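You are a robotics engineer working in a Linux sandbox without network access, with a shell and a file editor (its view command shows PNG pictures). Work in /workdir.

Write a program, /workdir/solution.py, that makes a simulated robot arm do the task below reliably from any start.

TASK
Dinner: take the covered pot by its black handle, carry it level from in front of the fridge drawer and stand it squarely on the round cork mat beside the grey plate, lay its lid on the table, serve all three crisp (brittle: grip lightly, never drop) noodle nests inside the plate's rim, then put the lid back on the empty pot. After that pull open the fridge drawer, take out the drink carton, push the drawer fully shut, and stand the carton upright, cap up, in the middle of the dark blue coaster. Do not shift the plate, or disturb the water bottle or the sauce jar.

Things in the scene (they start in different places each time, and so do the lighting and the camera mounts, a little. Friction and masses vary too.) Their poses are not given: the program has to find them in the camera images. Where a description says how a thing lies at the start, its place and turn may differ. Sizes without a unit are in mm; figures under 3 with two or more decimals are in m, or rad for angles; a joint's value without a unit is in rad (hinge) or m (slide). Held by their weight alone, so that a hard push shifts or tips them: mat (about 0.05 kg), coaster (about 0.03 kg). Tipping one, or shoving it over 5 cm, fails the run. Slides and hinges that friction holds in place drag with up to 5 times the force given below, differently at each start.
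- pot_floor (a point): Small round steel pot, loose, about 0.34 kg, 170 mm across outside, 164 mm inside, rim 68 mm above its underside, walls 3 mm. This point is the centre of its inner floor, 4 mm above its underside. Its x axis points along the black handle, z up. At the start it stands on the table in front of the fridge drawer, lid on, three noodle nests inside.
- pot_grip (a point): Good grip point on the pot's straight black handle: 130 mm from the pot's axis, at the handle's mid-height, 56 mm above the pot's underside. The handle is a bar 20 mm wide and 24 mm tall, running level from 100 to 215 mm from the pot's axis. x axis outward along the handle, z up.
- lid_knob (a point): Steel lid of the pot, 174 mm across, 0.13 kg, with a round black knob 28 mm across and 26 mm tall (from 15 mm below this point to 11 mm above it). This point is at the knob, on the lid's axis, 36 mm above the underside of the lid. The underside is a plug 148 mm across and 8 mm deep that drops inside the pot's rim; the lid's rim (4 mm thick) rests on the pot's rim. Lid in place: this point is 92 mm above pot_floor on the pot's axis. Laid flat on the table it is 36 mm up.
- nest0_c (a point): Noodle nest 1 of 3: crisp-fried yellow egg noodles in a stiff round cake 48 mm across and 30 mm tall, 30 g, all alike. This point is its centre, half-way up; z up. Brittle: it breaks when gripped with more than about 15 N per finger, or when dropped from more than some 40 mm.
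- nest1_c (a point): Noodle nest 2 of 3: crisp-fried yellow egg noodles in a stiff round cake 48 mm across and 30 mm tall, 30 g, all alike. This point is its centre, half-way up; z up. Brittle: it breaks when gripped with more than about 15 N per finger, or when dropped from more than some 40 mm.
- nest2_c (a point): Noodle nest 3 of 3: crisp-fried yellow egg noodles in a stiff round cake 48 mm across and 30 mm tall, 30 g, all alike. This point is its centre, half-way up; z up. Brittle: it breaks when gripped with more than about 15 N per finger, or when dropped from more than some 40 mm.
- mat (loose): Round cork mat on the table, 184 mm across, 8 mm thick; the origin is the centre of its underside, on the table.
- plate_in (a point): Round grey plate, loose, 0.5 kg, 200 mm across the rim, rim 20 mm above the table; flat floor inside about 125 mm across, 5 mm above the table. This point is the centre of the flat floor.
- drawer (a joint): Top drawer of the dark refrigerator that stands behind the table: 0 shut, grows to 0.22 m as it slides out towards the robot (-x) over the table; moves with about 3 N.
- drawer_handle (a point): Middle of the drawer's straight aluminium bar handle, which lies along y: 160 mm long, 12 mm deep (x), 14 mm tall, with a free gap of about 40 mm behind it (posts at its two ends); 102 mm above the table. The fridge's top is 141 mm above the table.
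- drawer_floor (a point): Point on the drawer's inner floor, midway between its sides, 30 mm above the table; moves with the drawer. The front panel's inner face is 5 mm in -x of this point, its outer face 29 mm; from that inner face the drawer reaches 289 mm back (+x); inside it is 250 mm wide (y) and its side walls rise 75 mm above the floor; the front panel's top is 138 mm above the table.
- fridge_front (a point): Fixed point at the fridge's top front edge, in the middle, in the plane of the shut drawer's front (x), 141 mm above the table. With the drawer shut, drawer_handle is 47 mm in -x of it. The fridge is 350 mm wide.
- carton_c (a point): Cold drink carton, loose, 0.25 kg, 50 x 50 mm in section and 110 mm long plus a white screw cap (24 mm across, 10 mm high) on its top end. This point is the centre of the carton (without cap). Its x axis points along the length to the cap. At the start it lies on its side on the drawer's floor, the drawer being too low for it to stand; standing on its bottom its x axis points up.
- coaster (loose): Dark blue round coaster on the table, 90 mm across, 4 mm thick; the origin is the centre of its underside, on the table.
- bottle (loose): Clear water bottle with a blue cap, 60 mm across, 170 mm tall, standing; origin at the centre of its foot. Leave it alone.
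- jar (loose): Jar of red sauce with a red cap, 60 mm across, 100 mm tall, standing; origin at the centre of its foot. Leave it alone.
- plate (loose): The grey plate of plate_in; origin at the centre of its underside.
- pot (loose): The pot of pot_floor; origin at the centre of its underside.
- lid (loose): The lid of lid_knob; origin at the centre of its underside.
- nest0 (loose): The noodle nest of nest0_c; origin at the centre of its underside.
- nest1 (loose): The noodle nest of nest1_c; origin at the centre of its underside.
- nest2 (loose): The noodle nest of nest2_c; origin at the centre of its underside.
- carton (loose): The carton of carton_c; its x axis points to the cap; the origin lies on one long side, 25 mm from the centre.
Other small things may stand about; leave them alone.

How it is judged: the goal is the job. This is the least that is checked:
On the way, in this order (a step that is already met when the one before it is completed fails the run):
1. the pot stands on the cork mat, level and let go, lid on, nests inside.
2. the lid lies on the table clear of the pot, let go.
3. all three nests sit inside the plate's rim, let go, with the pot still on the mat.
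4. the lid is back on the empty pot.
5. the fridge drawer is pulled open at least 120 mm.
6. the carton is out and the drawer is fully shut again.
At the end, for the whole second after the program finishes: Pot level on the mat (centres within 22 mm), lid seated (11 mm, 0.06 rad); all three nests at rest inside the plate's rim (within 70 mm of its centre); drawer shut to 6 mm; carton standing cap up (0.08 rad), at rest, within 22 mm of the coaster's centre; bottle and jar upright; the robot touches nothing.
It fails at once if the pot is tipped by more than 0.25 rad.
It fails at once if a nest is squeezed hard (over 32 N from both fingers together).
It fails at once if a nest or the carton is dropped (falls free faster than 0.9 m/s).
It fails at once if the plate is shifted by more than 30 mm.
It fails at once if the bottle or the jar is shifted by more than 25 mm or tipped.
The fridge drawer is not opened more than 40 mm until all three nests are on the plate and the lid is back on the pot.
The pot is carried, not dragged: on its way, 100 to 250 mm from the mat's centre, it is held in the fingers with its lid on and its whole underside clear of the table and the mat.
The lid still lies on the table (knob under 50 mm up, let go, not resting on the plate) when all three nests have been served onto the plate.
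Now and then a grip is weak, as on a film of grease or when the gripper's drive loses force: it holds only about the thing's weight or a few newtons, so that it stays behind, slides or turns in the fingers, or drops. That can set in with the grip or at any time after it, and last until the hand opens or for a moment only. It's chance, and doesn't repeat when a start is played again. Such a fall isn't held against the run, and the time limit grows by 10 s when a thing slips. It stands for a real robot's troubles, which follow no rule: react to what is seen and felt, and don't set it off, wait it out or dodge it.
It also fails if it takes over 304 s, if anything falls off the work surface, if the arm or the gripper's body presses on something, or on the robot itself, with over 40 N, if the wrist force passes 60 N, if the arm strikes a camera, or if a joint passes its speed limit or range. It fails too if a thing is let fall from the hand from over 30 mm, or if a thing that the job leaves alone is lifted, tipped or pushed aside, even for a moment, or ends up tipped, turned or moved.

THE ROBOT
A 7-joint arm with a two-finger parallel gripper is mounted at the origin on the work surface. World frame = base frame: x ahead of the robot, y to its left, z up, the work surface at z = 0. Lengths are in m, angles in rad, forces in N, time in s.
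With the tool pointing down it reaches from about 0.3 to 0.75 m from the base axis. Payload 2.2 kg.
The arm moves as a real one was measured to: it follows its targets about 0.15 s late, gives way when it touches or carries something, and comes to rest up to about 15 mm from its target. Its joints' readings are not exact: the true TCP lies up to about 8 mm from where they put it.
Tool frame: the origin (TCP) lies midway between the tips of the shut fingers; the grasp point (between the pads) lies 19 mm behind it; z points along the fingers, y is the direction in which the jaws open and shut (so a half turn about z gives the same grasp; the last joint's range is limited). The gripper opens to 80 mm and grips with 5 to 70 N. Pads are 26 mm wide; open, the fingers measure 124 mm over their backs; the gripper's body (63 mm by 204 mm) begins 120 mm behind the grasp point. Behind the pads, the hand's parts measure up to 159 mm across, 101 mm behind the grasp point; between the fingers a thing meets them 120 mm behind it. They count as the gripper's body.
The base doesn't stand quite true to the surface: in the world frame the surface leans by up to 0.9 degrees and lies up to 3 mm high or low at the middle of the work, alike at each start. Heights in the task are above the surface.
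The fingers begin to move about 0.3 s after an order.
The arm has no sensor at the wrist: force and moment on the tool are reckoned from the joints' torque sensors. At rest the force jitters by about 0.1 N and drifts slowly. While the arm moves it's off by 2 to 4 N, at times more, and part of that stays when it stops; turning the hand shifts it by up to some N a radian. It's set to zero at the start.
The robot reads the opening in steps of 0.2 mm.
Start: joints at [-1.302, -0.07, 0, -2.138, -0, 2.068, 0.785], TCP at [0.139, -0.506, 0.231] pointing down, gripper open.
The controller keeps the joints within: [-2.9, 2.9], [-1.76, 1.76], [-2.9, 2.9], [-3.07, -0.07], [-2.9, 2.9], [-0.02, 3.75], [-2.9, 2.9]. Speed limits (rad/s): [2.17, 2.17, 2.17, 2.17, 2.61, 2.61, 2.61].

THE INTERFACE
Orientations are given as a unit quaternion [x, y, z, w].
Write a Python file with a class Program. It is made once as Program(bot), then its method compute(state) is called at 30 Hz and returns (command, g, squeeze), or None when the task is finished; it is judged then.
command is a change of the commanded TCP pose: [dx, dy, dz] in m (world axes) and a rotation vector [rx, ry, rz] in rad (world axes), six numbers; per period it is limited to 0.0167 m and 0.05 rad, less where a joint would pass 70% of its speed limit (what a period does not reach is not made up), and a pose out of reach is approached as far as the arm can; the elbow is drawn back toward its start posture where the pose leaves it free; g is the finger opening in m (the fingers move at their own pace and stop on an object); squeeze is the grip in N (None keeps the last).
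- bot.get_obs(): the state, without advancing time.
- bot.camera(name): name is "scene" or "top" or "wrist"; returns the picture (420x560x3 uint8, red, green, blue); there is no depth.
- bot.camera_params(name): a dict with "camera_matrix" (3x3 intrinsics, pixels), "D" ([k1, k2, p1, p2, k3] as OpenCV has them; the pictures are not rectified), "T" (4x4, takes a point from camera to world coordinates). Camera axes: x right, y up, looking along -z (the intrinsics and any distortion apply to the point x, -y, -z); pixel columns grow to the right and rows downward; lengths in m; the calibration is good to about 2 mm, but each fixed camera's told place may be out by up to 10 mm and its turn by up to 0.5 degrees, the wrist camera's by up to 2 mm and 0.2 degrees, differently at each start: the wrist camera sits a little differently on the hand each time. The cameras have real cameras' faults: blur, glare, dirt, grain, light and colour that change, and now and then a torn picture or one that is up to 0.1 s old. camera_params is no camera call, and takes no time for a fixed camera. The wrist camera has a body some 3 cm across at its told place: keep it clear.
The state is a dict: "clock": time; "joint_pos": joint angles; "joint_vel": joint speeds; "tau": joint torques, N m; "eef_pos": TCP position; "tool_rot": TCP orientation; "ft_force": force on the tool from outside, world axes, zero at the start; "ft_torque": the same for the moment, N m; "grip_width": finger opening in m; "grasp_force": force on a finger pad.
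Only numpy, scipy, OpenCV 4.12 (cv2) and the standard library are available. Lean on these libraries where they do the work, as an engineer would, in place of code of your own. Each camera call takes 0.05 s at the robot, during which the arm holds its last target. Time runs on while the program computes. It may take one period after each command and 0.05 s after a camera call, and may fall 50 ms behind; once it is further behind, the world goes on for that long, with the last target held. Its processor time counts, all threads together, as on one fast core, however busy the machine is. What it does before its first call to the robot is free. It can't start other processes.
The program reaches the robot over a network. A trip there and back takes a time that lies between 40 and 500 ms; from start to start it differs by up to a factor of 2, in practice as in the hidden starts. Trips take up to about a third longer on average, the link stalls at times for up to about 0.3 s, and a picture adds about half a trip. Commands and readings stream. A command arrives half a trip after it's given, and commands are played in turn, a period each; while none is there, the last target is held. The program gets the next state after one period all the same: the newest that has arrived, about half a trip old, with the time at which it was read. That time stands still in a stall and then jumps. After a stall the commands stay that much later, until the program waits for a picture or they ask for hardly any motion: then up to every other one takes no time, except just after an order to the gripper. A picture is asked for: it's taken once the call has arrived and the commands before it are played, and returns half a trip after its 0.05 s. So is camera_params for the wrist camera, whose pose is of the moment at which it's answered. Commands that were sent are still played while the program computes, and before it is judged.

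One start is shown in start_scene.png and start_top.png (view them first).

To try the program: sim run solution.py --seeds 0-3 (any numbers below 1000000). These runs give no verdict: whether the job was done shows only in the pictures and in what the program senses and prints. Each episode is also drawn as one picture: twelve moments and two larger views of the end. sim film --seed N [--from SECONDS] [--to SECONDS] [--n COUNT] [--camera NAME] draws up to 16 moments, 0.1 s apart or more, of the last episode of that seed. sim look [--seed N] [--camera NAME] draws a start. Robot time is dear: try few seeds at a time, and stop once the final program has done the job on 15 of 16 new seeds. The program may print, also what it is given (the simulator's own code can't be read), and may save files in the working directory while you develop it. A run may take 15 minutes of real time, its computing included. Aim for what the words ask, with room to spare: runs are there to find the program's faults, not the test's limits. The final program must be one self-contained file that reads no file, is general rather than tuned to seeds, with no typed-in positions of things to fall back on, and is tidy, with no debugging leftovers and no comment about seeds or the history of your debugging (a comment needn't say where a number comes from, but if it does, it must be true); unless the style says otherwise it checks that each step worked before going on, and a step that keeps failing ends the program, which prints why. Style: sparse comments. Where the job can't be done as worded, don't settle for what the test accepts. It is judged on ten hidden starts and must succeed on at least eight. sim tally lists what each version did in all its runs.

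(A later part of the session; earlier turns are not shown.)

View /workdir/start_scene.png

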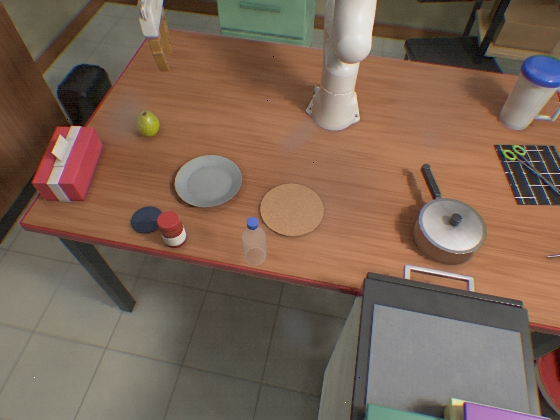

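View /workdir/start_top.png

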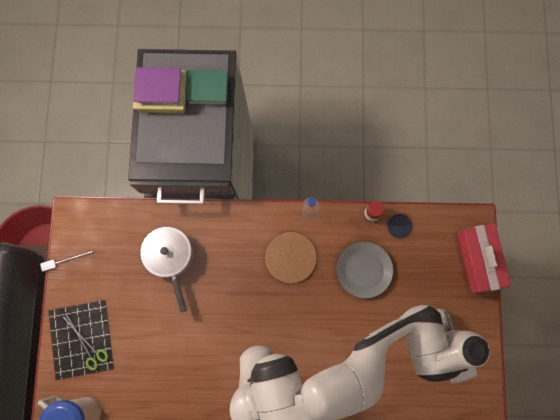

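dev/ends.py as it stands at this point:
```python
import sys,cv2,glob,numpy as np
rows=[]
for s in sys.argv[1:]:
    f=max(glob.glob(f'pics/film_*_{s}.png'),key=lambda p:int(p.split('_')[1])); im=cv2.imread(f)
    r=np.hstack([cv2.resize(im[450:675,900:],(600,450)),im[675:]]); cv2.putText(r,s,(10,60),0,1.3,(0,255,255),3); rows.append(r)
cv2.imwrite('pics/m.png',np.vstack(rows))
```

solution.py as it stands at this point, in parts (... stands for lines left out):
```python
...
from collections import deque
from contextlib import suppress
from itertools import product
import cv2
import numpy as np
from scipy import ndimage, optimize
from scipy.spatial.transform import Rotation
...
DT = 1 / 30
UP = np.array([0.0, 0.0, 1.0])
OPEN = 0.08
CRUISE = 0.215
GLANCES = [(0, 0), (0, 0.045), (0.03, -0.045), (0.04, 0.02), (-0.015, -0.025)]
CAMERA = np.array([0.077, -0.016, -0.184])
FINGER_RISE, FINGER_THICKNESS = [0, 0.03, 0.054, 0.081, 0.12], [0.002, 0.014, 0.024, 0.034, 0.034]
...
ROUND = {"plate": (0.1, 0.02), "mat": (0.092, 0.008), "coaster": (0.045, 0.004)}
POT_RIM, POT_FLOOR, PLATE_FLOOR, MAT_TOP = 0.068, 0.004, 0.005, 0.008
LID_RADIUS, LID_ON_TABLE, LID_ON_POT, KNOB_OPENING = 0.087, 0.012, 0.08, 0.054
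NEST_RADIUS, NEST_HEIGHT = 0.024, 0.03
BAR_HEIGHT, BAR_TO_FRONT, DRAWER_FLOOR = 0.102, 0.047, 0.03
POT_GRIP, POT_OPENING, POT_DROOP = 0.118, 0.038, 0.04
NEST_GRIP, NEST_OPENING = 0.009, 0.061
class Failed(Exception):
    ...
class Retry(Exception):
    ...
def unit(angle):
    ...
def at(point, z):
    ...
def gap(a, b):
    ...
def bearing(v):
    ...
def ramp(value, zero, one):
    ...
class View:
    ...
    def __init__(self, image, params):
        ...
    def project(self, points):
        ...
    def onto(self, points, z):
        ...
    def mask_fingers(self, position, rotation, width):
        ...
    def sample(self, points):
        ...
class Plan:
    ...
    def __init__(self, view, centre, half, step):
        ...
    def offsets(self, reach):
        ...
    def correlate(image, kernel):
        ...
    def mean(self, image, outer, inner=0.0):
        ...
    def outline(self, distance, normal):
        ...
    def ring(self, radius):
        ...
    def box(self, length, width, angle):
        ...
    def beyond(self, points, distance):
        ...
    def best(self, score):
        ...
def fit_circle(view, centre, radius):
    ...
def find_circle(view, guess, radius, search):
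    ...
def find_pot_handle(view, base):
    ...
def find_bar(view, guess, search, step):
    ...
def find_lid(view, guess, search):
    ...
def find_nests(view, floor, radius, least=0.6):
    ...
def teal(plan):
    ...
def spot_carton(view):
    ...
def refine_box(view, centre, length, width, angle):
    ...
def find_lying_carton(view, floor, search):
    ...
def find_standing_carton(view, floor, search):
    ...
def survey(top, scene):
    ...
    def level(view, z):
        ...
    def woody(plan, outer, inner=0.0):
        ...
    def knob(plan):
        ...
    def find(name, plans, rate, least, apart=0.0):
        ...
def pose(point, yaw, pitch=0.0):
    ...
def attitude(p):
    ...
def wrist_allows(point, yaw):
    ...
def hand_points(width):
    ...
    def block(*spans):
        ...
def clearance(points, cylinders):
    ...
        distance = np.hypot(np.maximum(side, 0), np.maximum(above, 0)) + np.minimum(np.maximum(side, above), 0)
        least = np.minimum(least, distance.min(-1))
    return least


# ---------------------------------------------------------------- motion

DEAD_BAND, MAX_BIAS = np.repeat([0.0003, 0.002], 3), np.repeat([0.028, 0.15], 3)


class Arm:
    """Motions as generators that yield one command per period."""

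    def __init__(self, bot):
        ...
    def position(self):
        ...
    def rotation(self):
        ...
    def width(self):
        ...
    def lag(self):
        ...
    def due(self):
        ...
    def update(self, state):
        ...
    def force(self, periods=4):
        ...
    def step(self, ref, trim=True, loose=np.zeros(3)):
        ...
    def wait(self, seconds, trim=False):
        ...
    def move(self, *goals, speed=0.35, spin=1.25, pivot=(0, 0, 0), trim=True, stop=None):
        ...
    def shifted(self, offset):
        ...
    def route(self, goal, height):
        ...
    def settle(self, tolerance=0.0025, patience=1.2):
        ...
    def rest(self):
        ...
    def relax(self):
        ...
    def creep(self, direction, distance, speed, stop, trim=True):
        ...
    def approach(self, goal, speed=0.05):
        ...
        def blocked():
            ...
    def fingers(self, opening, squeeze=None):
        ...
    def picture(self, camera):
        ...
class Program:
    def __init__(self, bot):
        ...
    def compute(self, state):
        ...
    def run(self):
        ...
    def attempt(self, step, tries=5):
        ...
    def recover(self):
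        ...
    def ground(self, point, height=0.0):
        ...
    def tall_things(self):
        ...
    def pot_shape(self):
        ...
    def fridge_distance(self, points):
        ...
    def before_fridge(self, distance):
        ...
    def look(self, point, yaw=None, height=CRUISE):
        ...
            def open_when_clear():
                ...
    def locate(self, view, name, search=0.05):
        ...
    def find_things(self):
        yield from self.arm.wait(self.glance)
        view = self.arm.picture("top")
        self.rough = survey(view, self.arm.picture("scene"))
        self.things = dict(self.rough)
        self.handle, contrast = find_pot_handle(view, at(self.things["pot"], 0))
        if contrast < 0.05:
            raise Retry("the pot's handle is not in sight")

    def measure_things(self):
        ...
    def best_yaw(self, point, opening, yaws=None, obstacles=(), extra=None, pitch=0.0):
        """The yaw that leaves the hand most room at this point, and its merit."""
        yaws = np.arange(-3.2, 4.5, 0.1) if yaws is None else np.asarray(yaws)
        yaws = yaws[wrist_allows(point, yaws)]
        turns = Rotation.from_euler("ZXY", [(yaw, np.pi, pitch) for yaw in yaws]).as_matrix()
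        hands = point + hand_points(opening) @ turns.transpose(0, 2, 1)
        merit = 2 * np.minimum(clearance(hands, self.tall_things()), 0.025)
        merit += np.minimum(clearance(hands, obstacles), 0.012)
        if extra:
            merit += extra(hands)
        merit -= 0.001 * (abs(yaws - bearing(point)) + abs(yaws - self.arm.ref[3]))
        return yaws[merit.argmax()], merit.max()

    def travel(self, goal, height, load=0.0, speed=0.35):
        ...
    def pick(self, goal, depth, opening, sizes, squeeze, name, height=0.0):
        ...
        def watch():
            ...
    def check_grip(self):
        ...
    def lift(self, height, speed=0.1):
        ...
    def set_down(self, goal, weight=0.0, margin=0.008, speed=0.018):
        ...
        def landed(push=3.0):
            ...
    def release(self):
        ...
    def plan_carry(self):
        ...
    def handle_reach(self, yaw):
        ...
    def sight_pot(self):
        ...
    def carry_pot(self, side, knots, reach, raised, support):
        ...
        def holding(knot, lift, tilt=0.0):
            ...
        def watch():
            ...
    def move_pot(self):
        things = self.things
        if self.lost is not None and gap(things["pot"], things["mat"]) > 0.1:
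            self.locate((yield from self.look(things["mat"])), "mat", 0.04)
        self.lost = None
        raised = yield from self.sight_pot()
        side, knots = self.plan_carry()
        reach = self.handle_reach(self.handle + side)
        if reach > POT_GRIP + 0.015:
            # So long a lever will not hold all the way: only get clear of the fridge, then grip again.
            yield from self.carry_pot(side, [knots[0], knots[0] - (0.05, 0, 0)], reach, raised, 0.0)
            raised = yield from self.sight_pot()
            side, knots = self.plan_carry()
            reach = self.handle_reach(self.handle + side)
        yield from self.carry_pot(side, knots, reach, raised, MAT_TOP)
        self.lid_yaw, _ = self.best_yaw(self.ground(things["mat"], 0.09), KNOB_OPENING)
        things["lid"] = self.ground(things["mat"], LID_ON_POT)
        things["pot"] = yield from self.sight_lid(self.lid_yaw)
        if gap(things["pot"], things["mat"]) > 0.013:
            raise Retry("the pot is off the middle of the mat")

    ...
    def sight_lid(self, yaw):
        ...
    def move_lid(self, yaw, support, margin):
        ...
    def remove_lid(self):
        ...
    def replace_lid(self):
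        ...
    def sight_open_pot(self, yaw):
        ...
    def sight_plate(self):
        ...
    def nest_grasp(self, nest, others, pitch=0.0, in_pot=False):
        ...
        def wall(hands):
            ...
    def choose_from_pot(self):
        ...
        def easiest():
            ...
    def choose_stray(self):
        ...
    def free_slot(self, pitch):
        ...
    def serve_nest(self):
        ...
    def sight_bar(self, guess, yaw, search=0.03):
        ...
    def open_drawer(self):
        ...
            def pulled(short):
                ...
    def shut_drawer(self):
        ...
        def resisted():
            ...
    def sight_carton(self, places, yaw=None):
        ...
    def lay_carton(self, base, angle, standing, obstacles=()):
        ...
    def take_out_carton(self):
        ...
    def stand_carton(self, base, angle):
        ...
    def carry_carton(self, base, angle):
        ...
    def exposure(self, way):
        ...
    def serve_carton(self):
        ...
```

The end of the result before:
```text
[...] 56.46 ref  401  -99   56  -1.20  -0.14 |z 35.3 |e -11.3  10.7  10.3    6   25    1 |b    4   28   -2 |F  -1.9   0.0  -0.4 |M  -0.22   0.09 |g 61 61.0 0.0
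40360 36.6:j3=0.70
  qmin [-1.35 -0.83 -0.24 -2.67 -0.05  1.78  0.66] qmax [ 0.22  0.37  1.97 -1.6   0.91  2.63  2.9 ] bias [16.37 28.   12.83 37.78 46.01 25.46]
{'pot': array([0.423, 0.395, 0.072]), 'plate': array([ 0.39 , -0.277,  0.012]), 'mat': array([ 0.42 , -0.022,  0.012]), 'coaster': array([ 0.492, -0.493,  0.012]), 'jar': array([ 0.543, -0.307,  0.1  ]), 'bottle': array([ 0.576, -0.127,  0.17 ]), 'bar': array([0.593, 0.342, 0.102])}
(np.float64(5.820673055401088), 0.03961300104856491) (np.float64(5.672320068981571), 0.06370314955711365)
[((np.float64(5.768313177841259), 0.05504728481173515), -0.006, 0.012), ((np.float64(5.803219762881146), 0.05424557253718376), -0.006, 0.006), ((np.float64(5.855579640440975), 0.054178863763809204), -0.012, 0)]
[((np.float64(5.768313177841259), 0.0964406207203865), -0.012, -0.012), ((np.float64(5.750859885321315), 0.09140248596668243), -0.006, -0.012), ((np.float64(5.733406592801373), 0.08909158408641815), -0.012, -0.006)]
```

```bash
cd /workdir && python3 - <<'EOF'
s=open('solution.py').read()
def sub(a,b):
    global s; assert s.count(a)==1,a; s=s.replace(a,b)
sub("        if contrast < 0.05:\n","        if contrast < 0.02:\n")
sub("np.repeat([0.028, 0.15], 3)","np.repeat([0.06, 0.15], 3)")
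sub('''        self.lid_yaw, _ = self.best_yaw(self.ground(things["mat"], 0.09), KNOB_OPENING)
''','''        yaws = np.arange(-3.2, 4.5, 0.1)
        yaws = yaws[wrist_allows(self.before_fridge(0.16), yaws)]
        self.lid_yaw, _ = self.best_yaw(self.ground(things["mat"], 0.09), KNOB_OPENING, yaws)
''')
open('dev/cand.py','w').write(s)
EOF
timeout 480 sim run dev/cand.py --seeds 410,411,414,415 > /tmp/d.txt 2>&1; cat /tmp/d.txt; timeout 15 sim tally | tail -3; python3 dev/ends.py 410 411 414 415 && python3 -c "
import cv2; cv2.imwrite('pics/m.png',cv2.resize(cv2.imread('pics/m.png'),None,fx=.7,fy=.7,interpolation=cv2.INTER_AREA))"
```

View /workdir/pics/m.png

```text
version 17, solution.py as it stands: 16 runs, on seeds 400-415; peak wrist force 34 N, highest fall 13 mm, largest shift of a thing to be left alone 1 mm
version 18, dev/fS3.py: 2 runs, on seeds 410-411; peak wrist force 8 N, highest fall 0 mm, largest shift of a thing to be left alone 0 mm
version 19, dev/cand.py: 1 runs, on seeds 414; peak wrist force 30 N, highest fall 0 mm, largest shift of a thing to be left alone 0 mm
Traceback (most recent call last):
  File "/workdir/dev/ends.py", line 4, in <module>
    f=max(glob.glob(f'pics/film_*_{s}.png'),key=lambda p:int(p.split('_')[1])); im=cv2.imread(f)
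ValueError: max() iterable argument is empty
```

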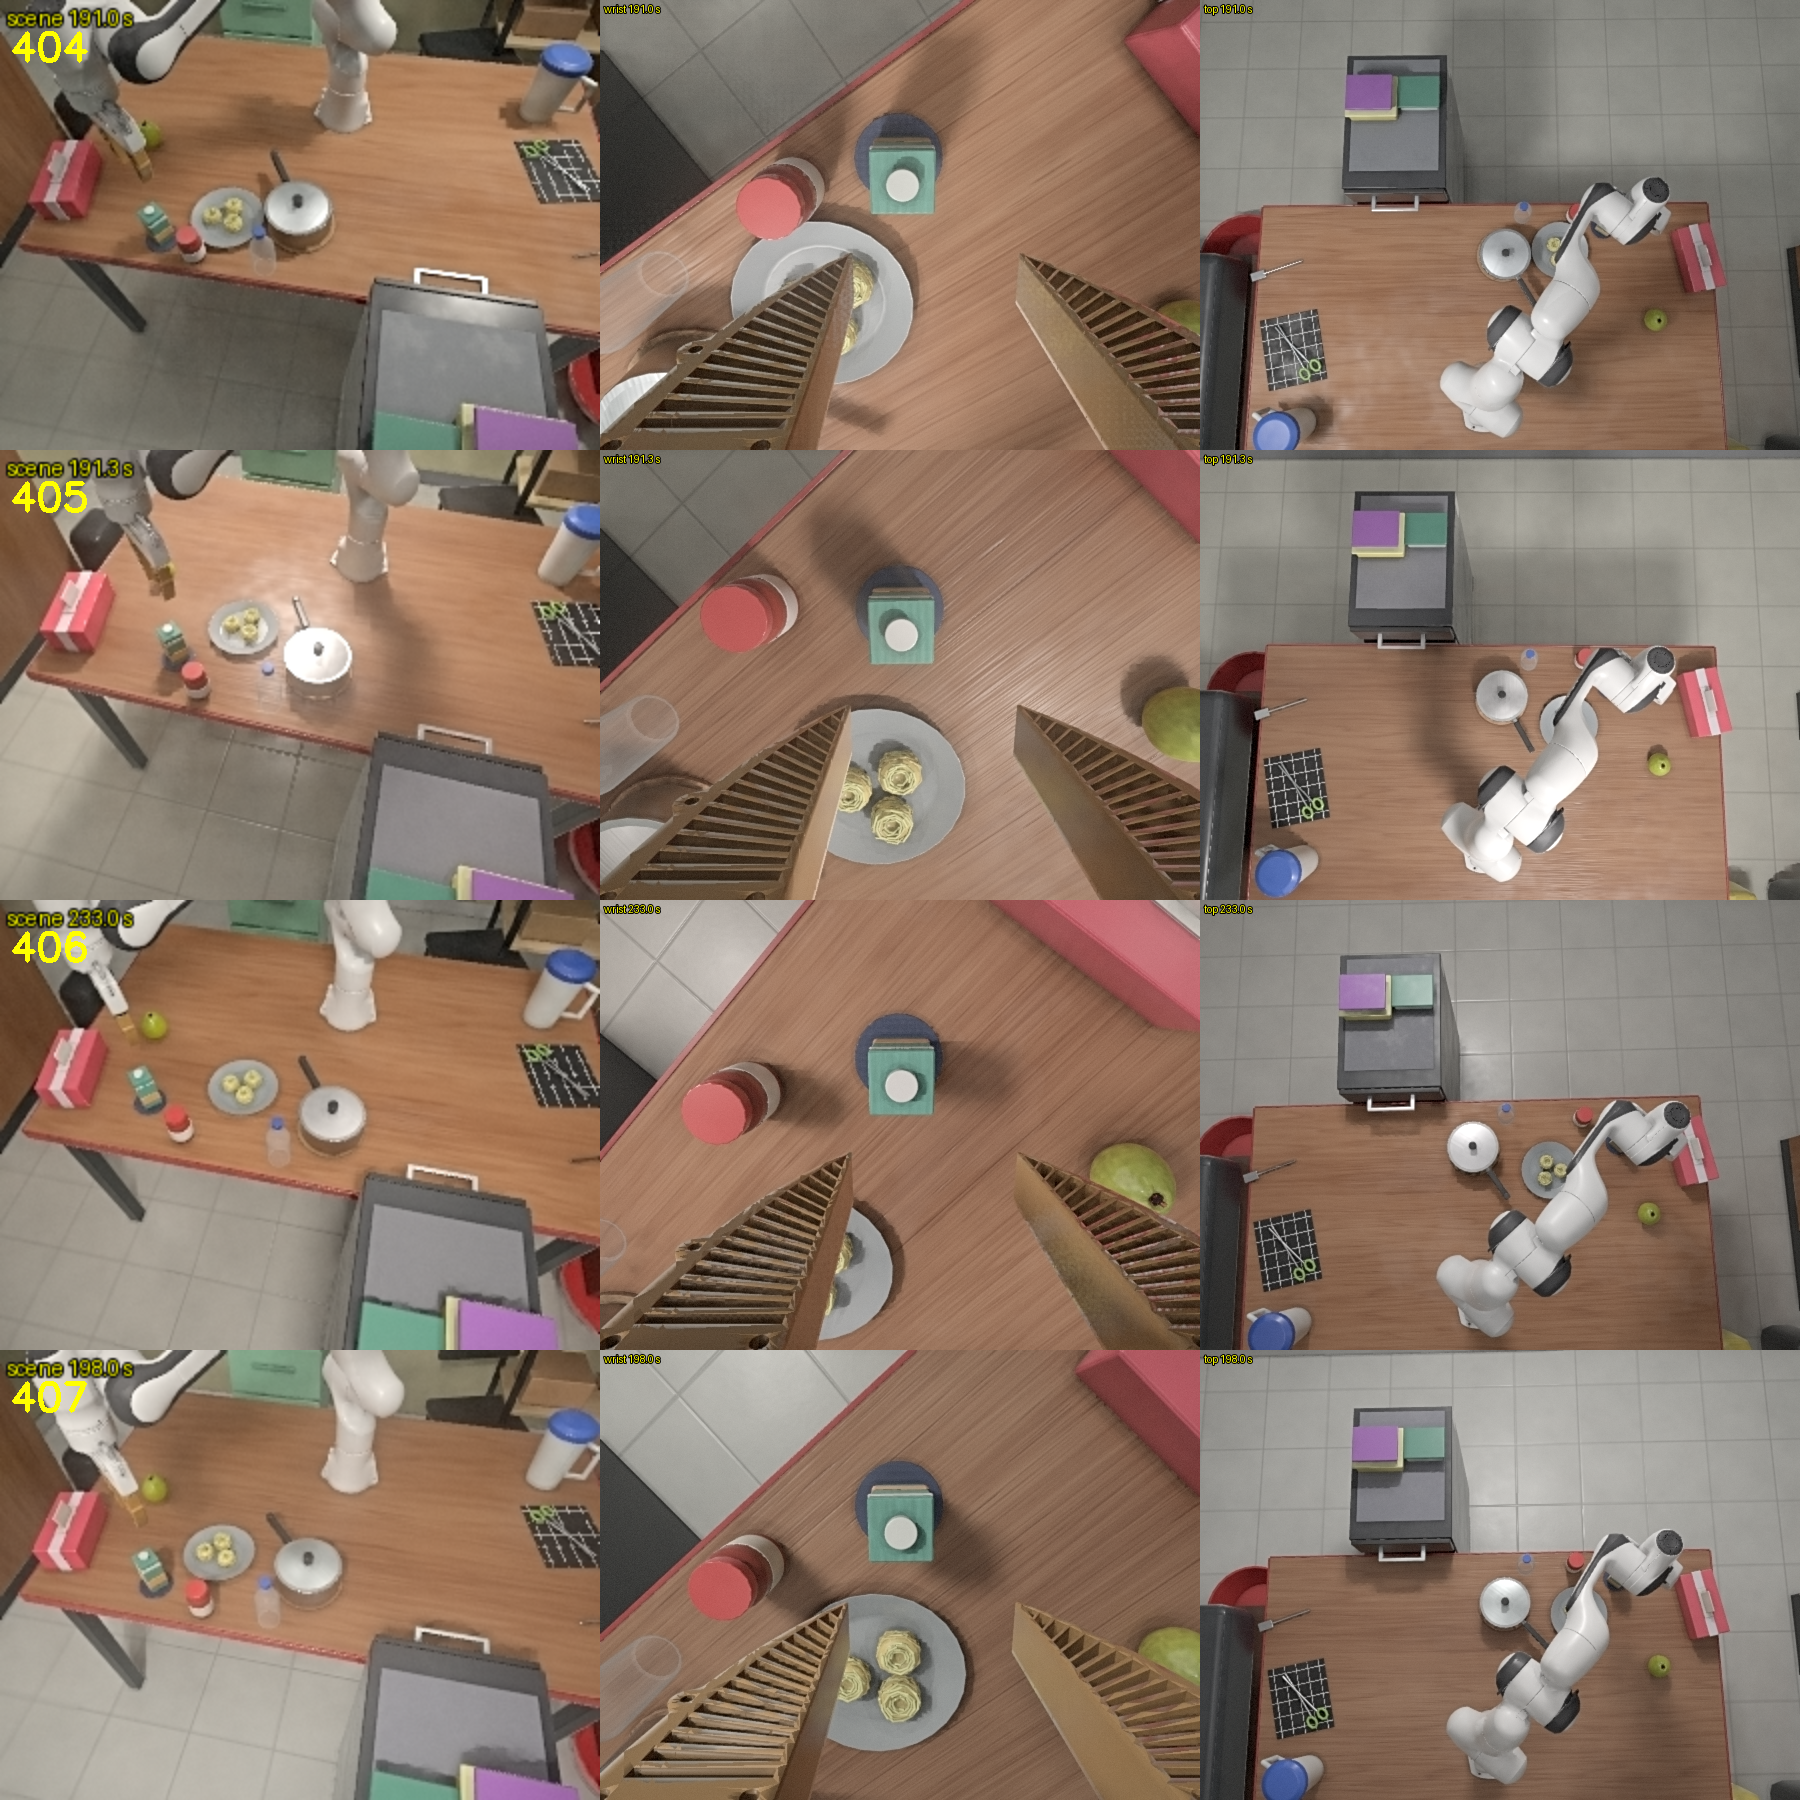

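```bash
cd /workdir && rm -f pics/part_*_41[0145].png; for s in 410 411 414 415; do timeout 30 sim film --seed $s --n 3 & done; wait; timeout 8 sim tally | tail -2; cat /tmp/d.txt; python3 - <<'EOF'
import cv2,glob,numpy as np
ims=[np.zeros((10,1500,3),np.uint8)]
for s in (410,411,414,415):
    for f in glob.glob(f'pics/part_*_{s}.png'):
        im=cv2.imread(f); k=1500/im.shape[1]; im=cv2.resize(im,(1500,int(im.shape[0]*k))); cv2.putText(im,str(s),(10,60),0,1,(0,255,255),2); ims.append(im)
cv2.imwrite('pics/m5.png',np.vstack(ims))
EOF
```

View /workdir/pics/m5.png

```text
picture: /workdir/pics/part_1_411.png
picture: /workdir/pics/part_2_414.png
picture: /workdir/pics/part_3_415.png
picture: /workdir/pics/part_4_410.png
version 18, dev/fS3.py: 2 runs, on seeds 410-411; peak wrist force 8 N, highest fall 0 mm, largest shift of a thing to be left alone 0 mm
version 19, dev/cand.py: 4 runs, on seeds 410-411,414-415; peak wrist force 34 N, highest fall 0 mm, largest shift of a thing to be left alone 0 mm
```

```text
read_image /workdir/pics/m5.png failed: ret.returncode=1, ret.stderr=b'convert: the picture is 1500x4510 pixels; each side may be at most 4096\n'
```

```bash
cd /workdir && python3 -c "
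import cv2,numpy as np
im=cv2.imread('pics/m5.png')[10:]; h=len(im)//2
cv2.imwrite('pics/m5.png',cv2.resize(np.hstack([im[:h],im[h:2*h]]),None,fx=.66,fy=.66,interpolation=cv2.INTER_AREA))"
```

View /workdir/pics/m5.png

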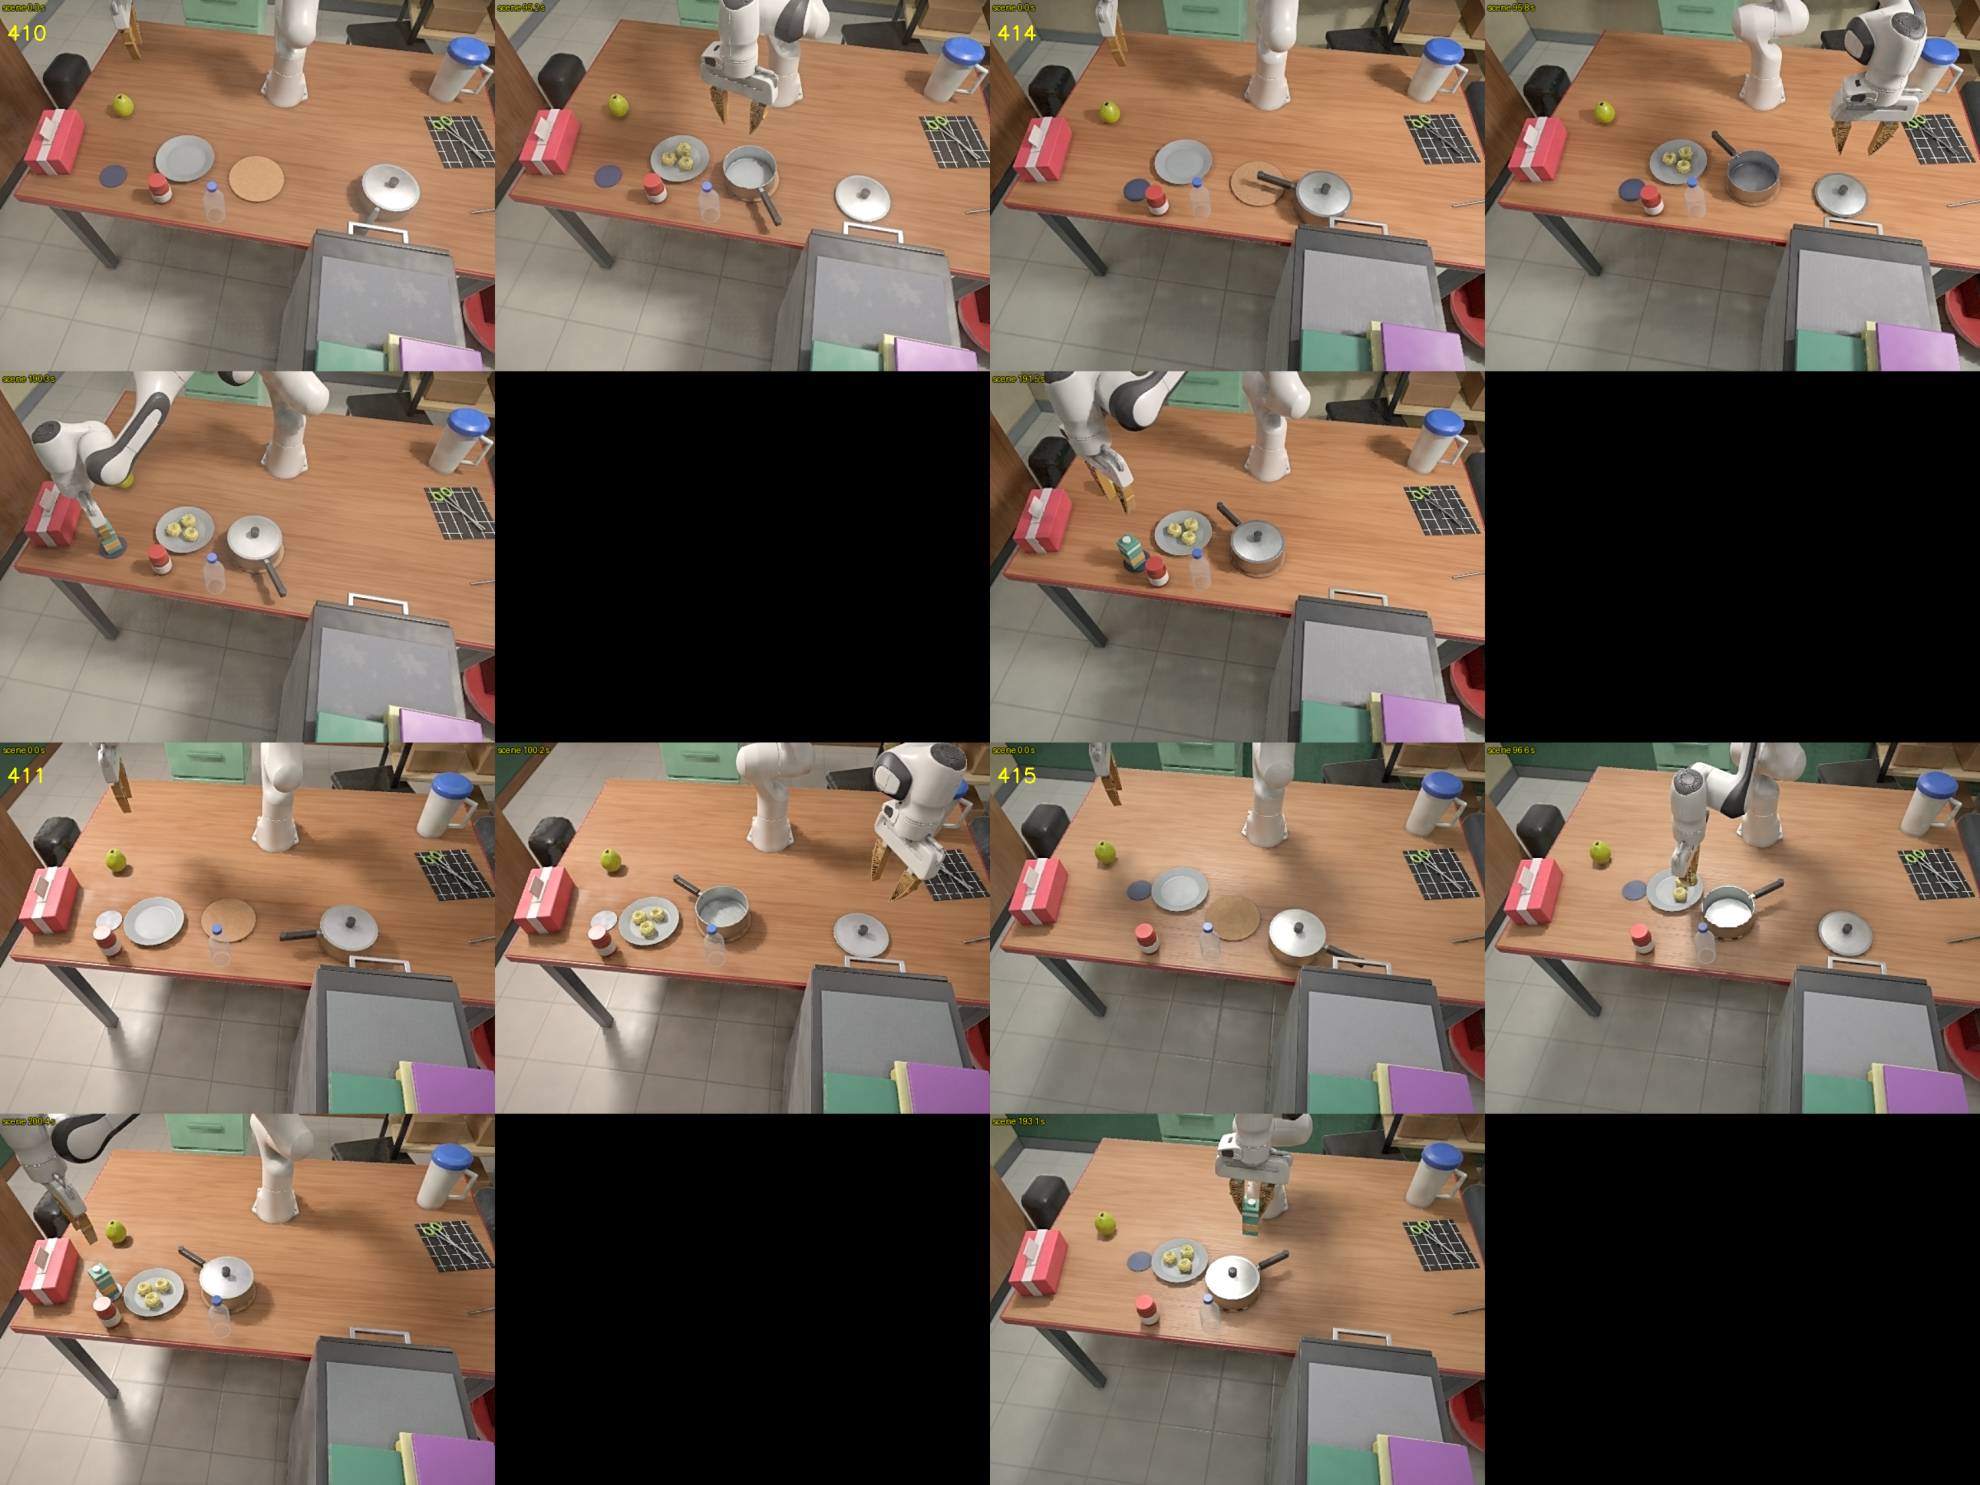

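```bash
cd /workdir && cp dev/cand.py solution.py && python3 -c "import solution; print('ok')"; diff dev/v17.py solution.py; grep -c -i -E 'debug|seed|pickle' solution.py; timeout 8 sim tally | tail -1
```

```text
ok
373c373
< DEAD_BAND, MAX_BIAS = np.repeat([0.0003, 0.002], 3), np.repeat([0.028, 0.15], 3)
---
> DEAD_BAND, MAX_BIAS = np.repeat([0.0003, 0.002], 3), np.repeat([0.06, 0.15], 3)
683c683
<         if contrast < 0.05:
---
>         if contrast < 0.02:
908c908,910
<         self.lid_yaw, _ = self.best_yaw(self.ground(things["mat"], 0.09), KNOB_OPENING)
---
>         yaws = np.arange(-3.2, 4.5, 0.1)
>         yaws = yaws[wrist_allows(self.before_fridge(0.16), yaws)]
>         self.lid_yaw, _ = self.best_yaw(self.ground(things["mat"], 0.09), KNOB_OPENING, yaws)
0
version 19, dev/cand.py as it stands: 4 runs, on seeds 410-411,414-415; peak wrist force 34 N, highest fall 0 mm, largest shift of a thing to be left alone 0 mm
```

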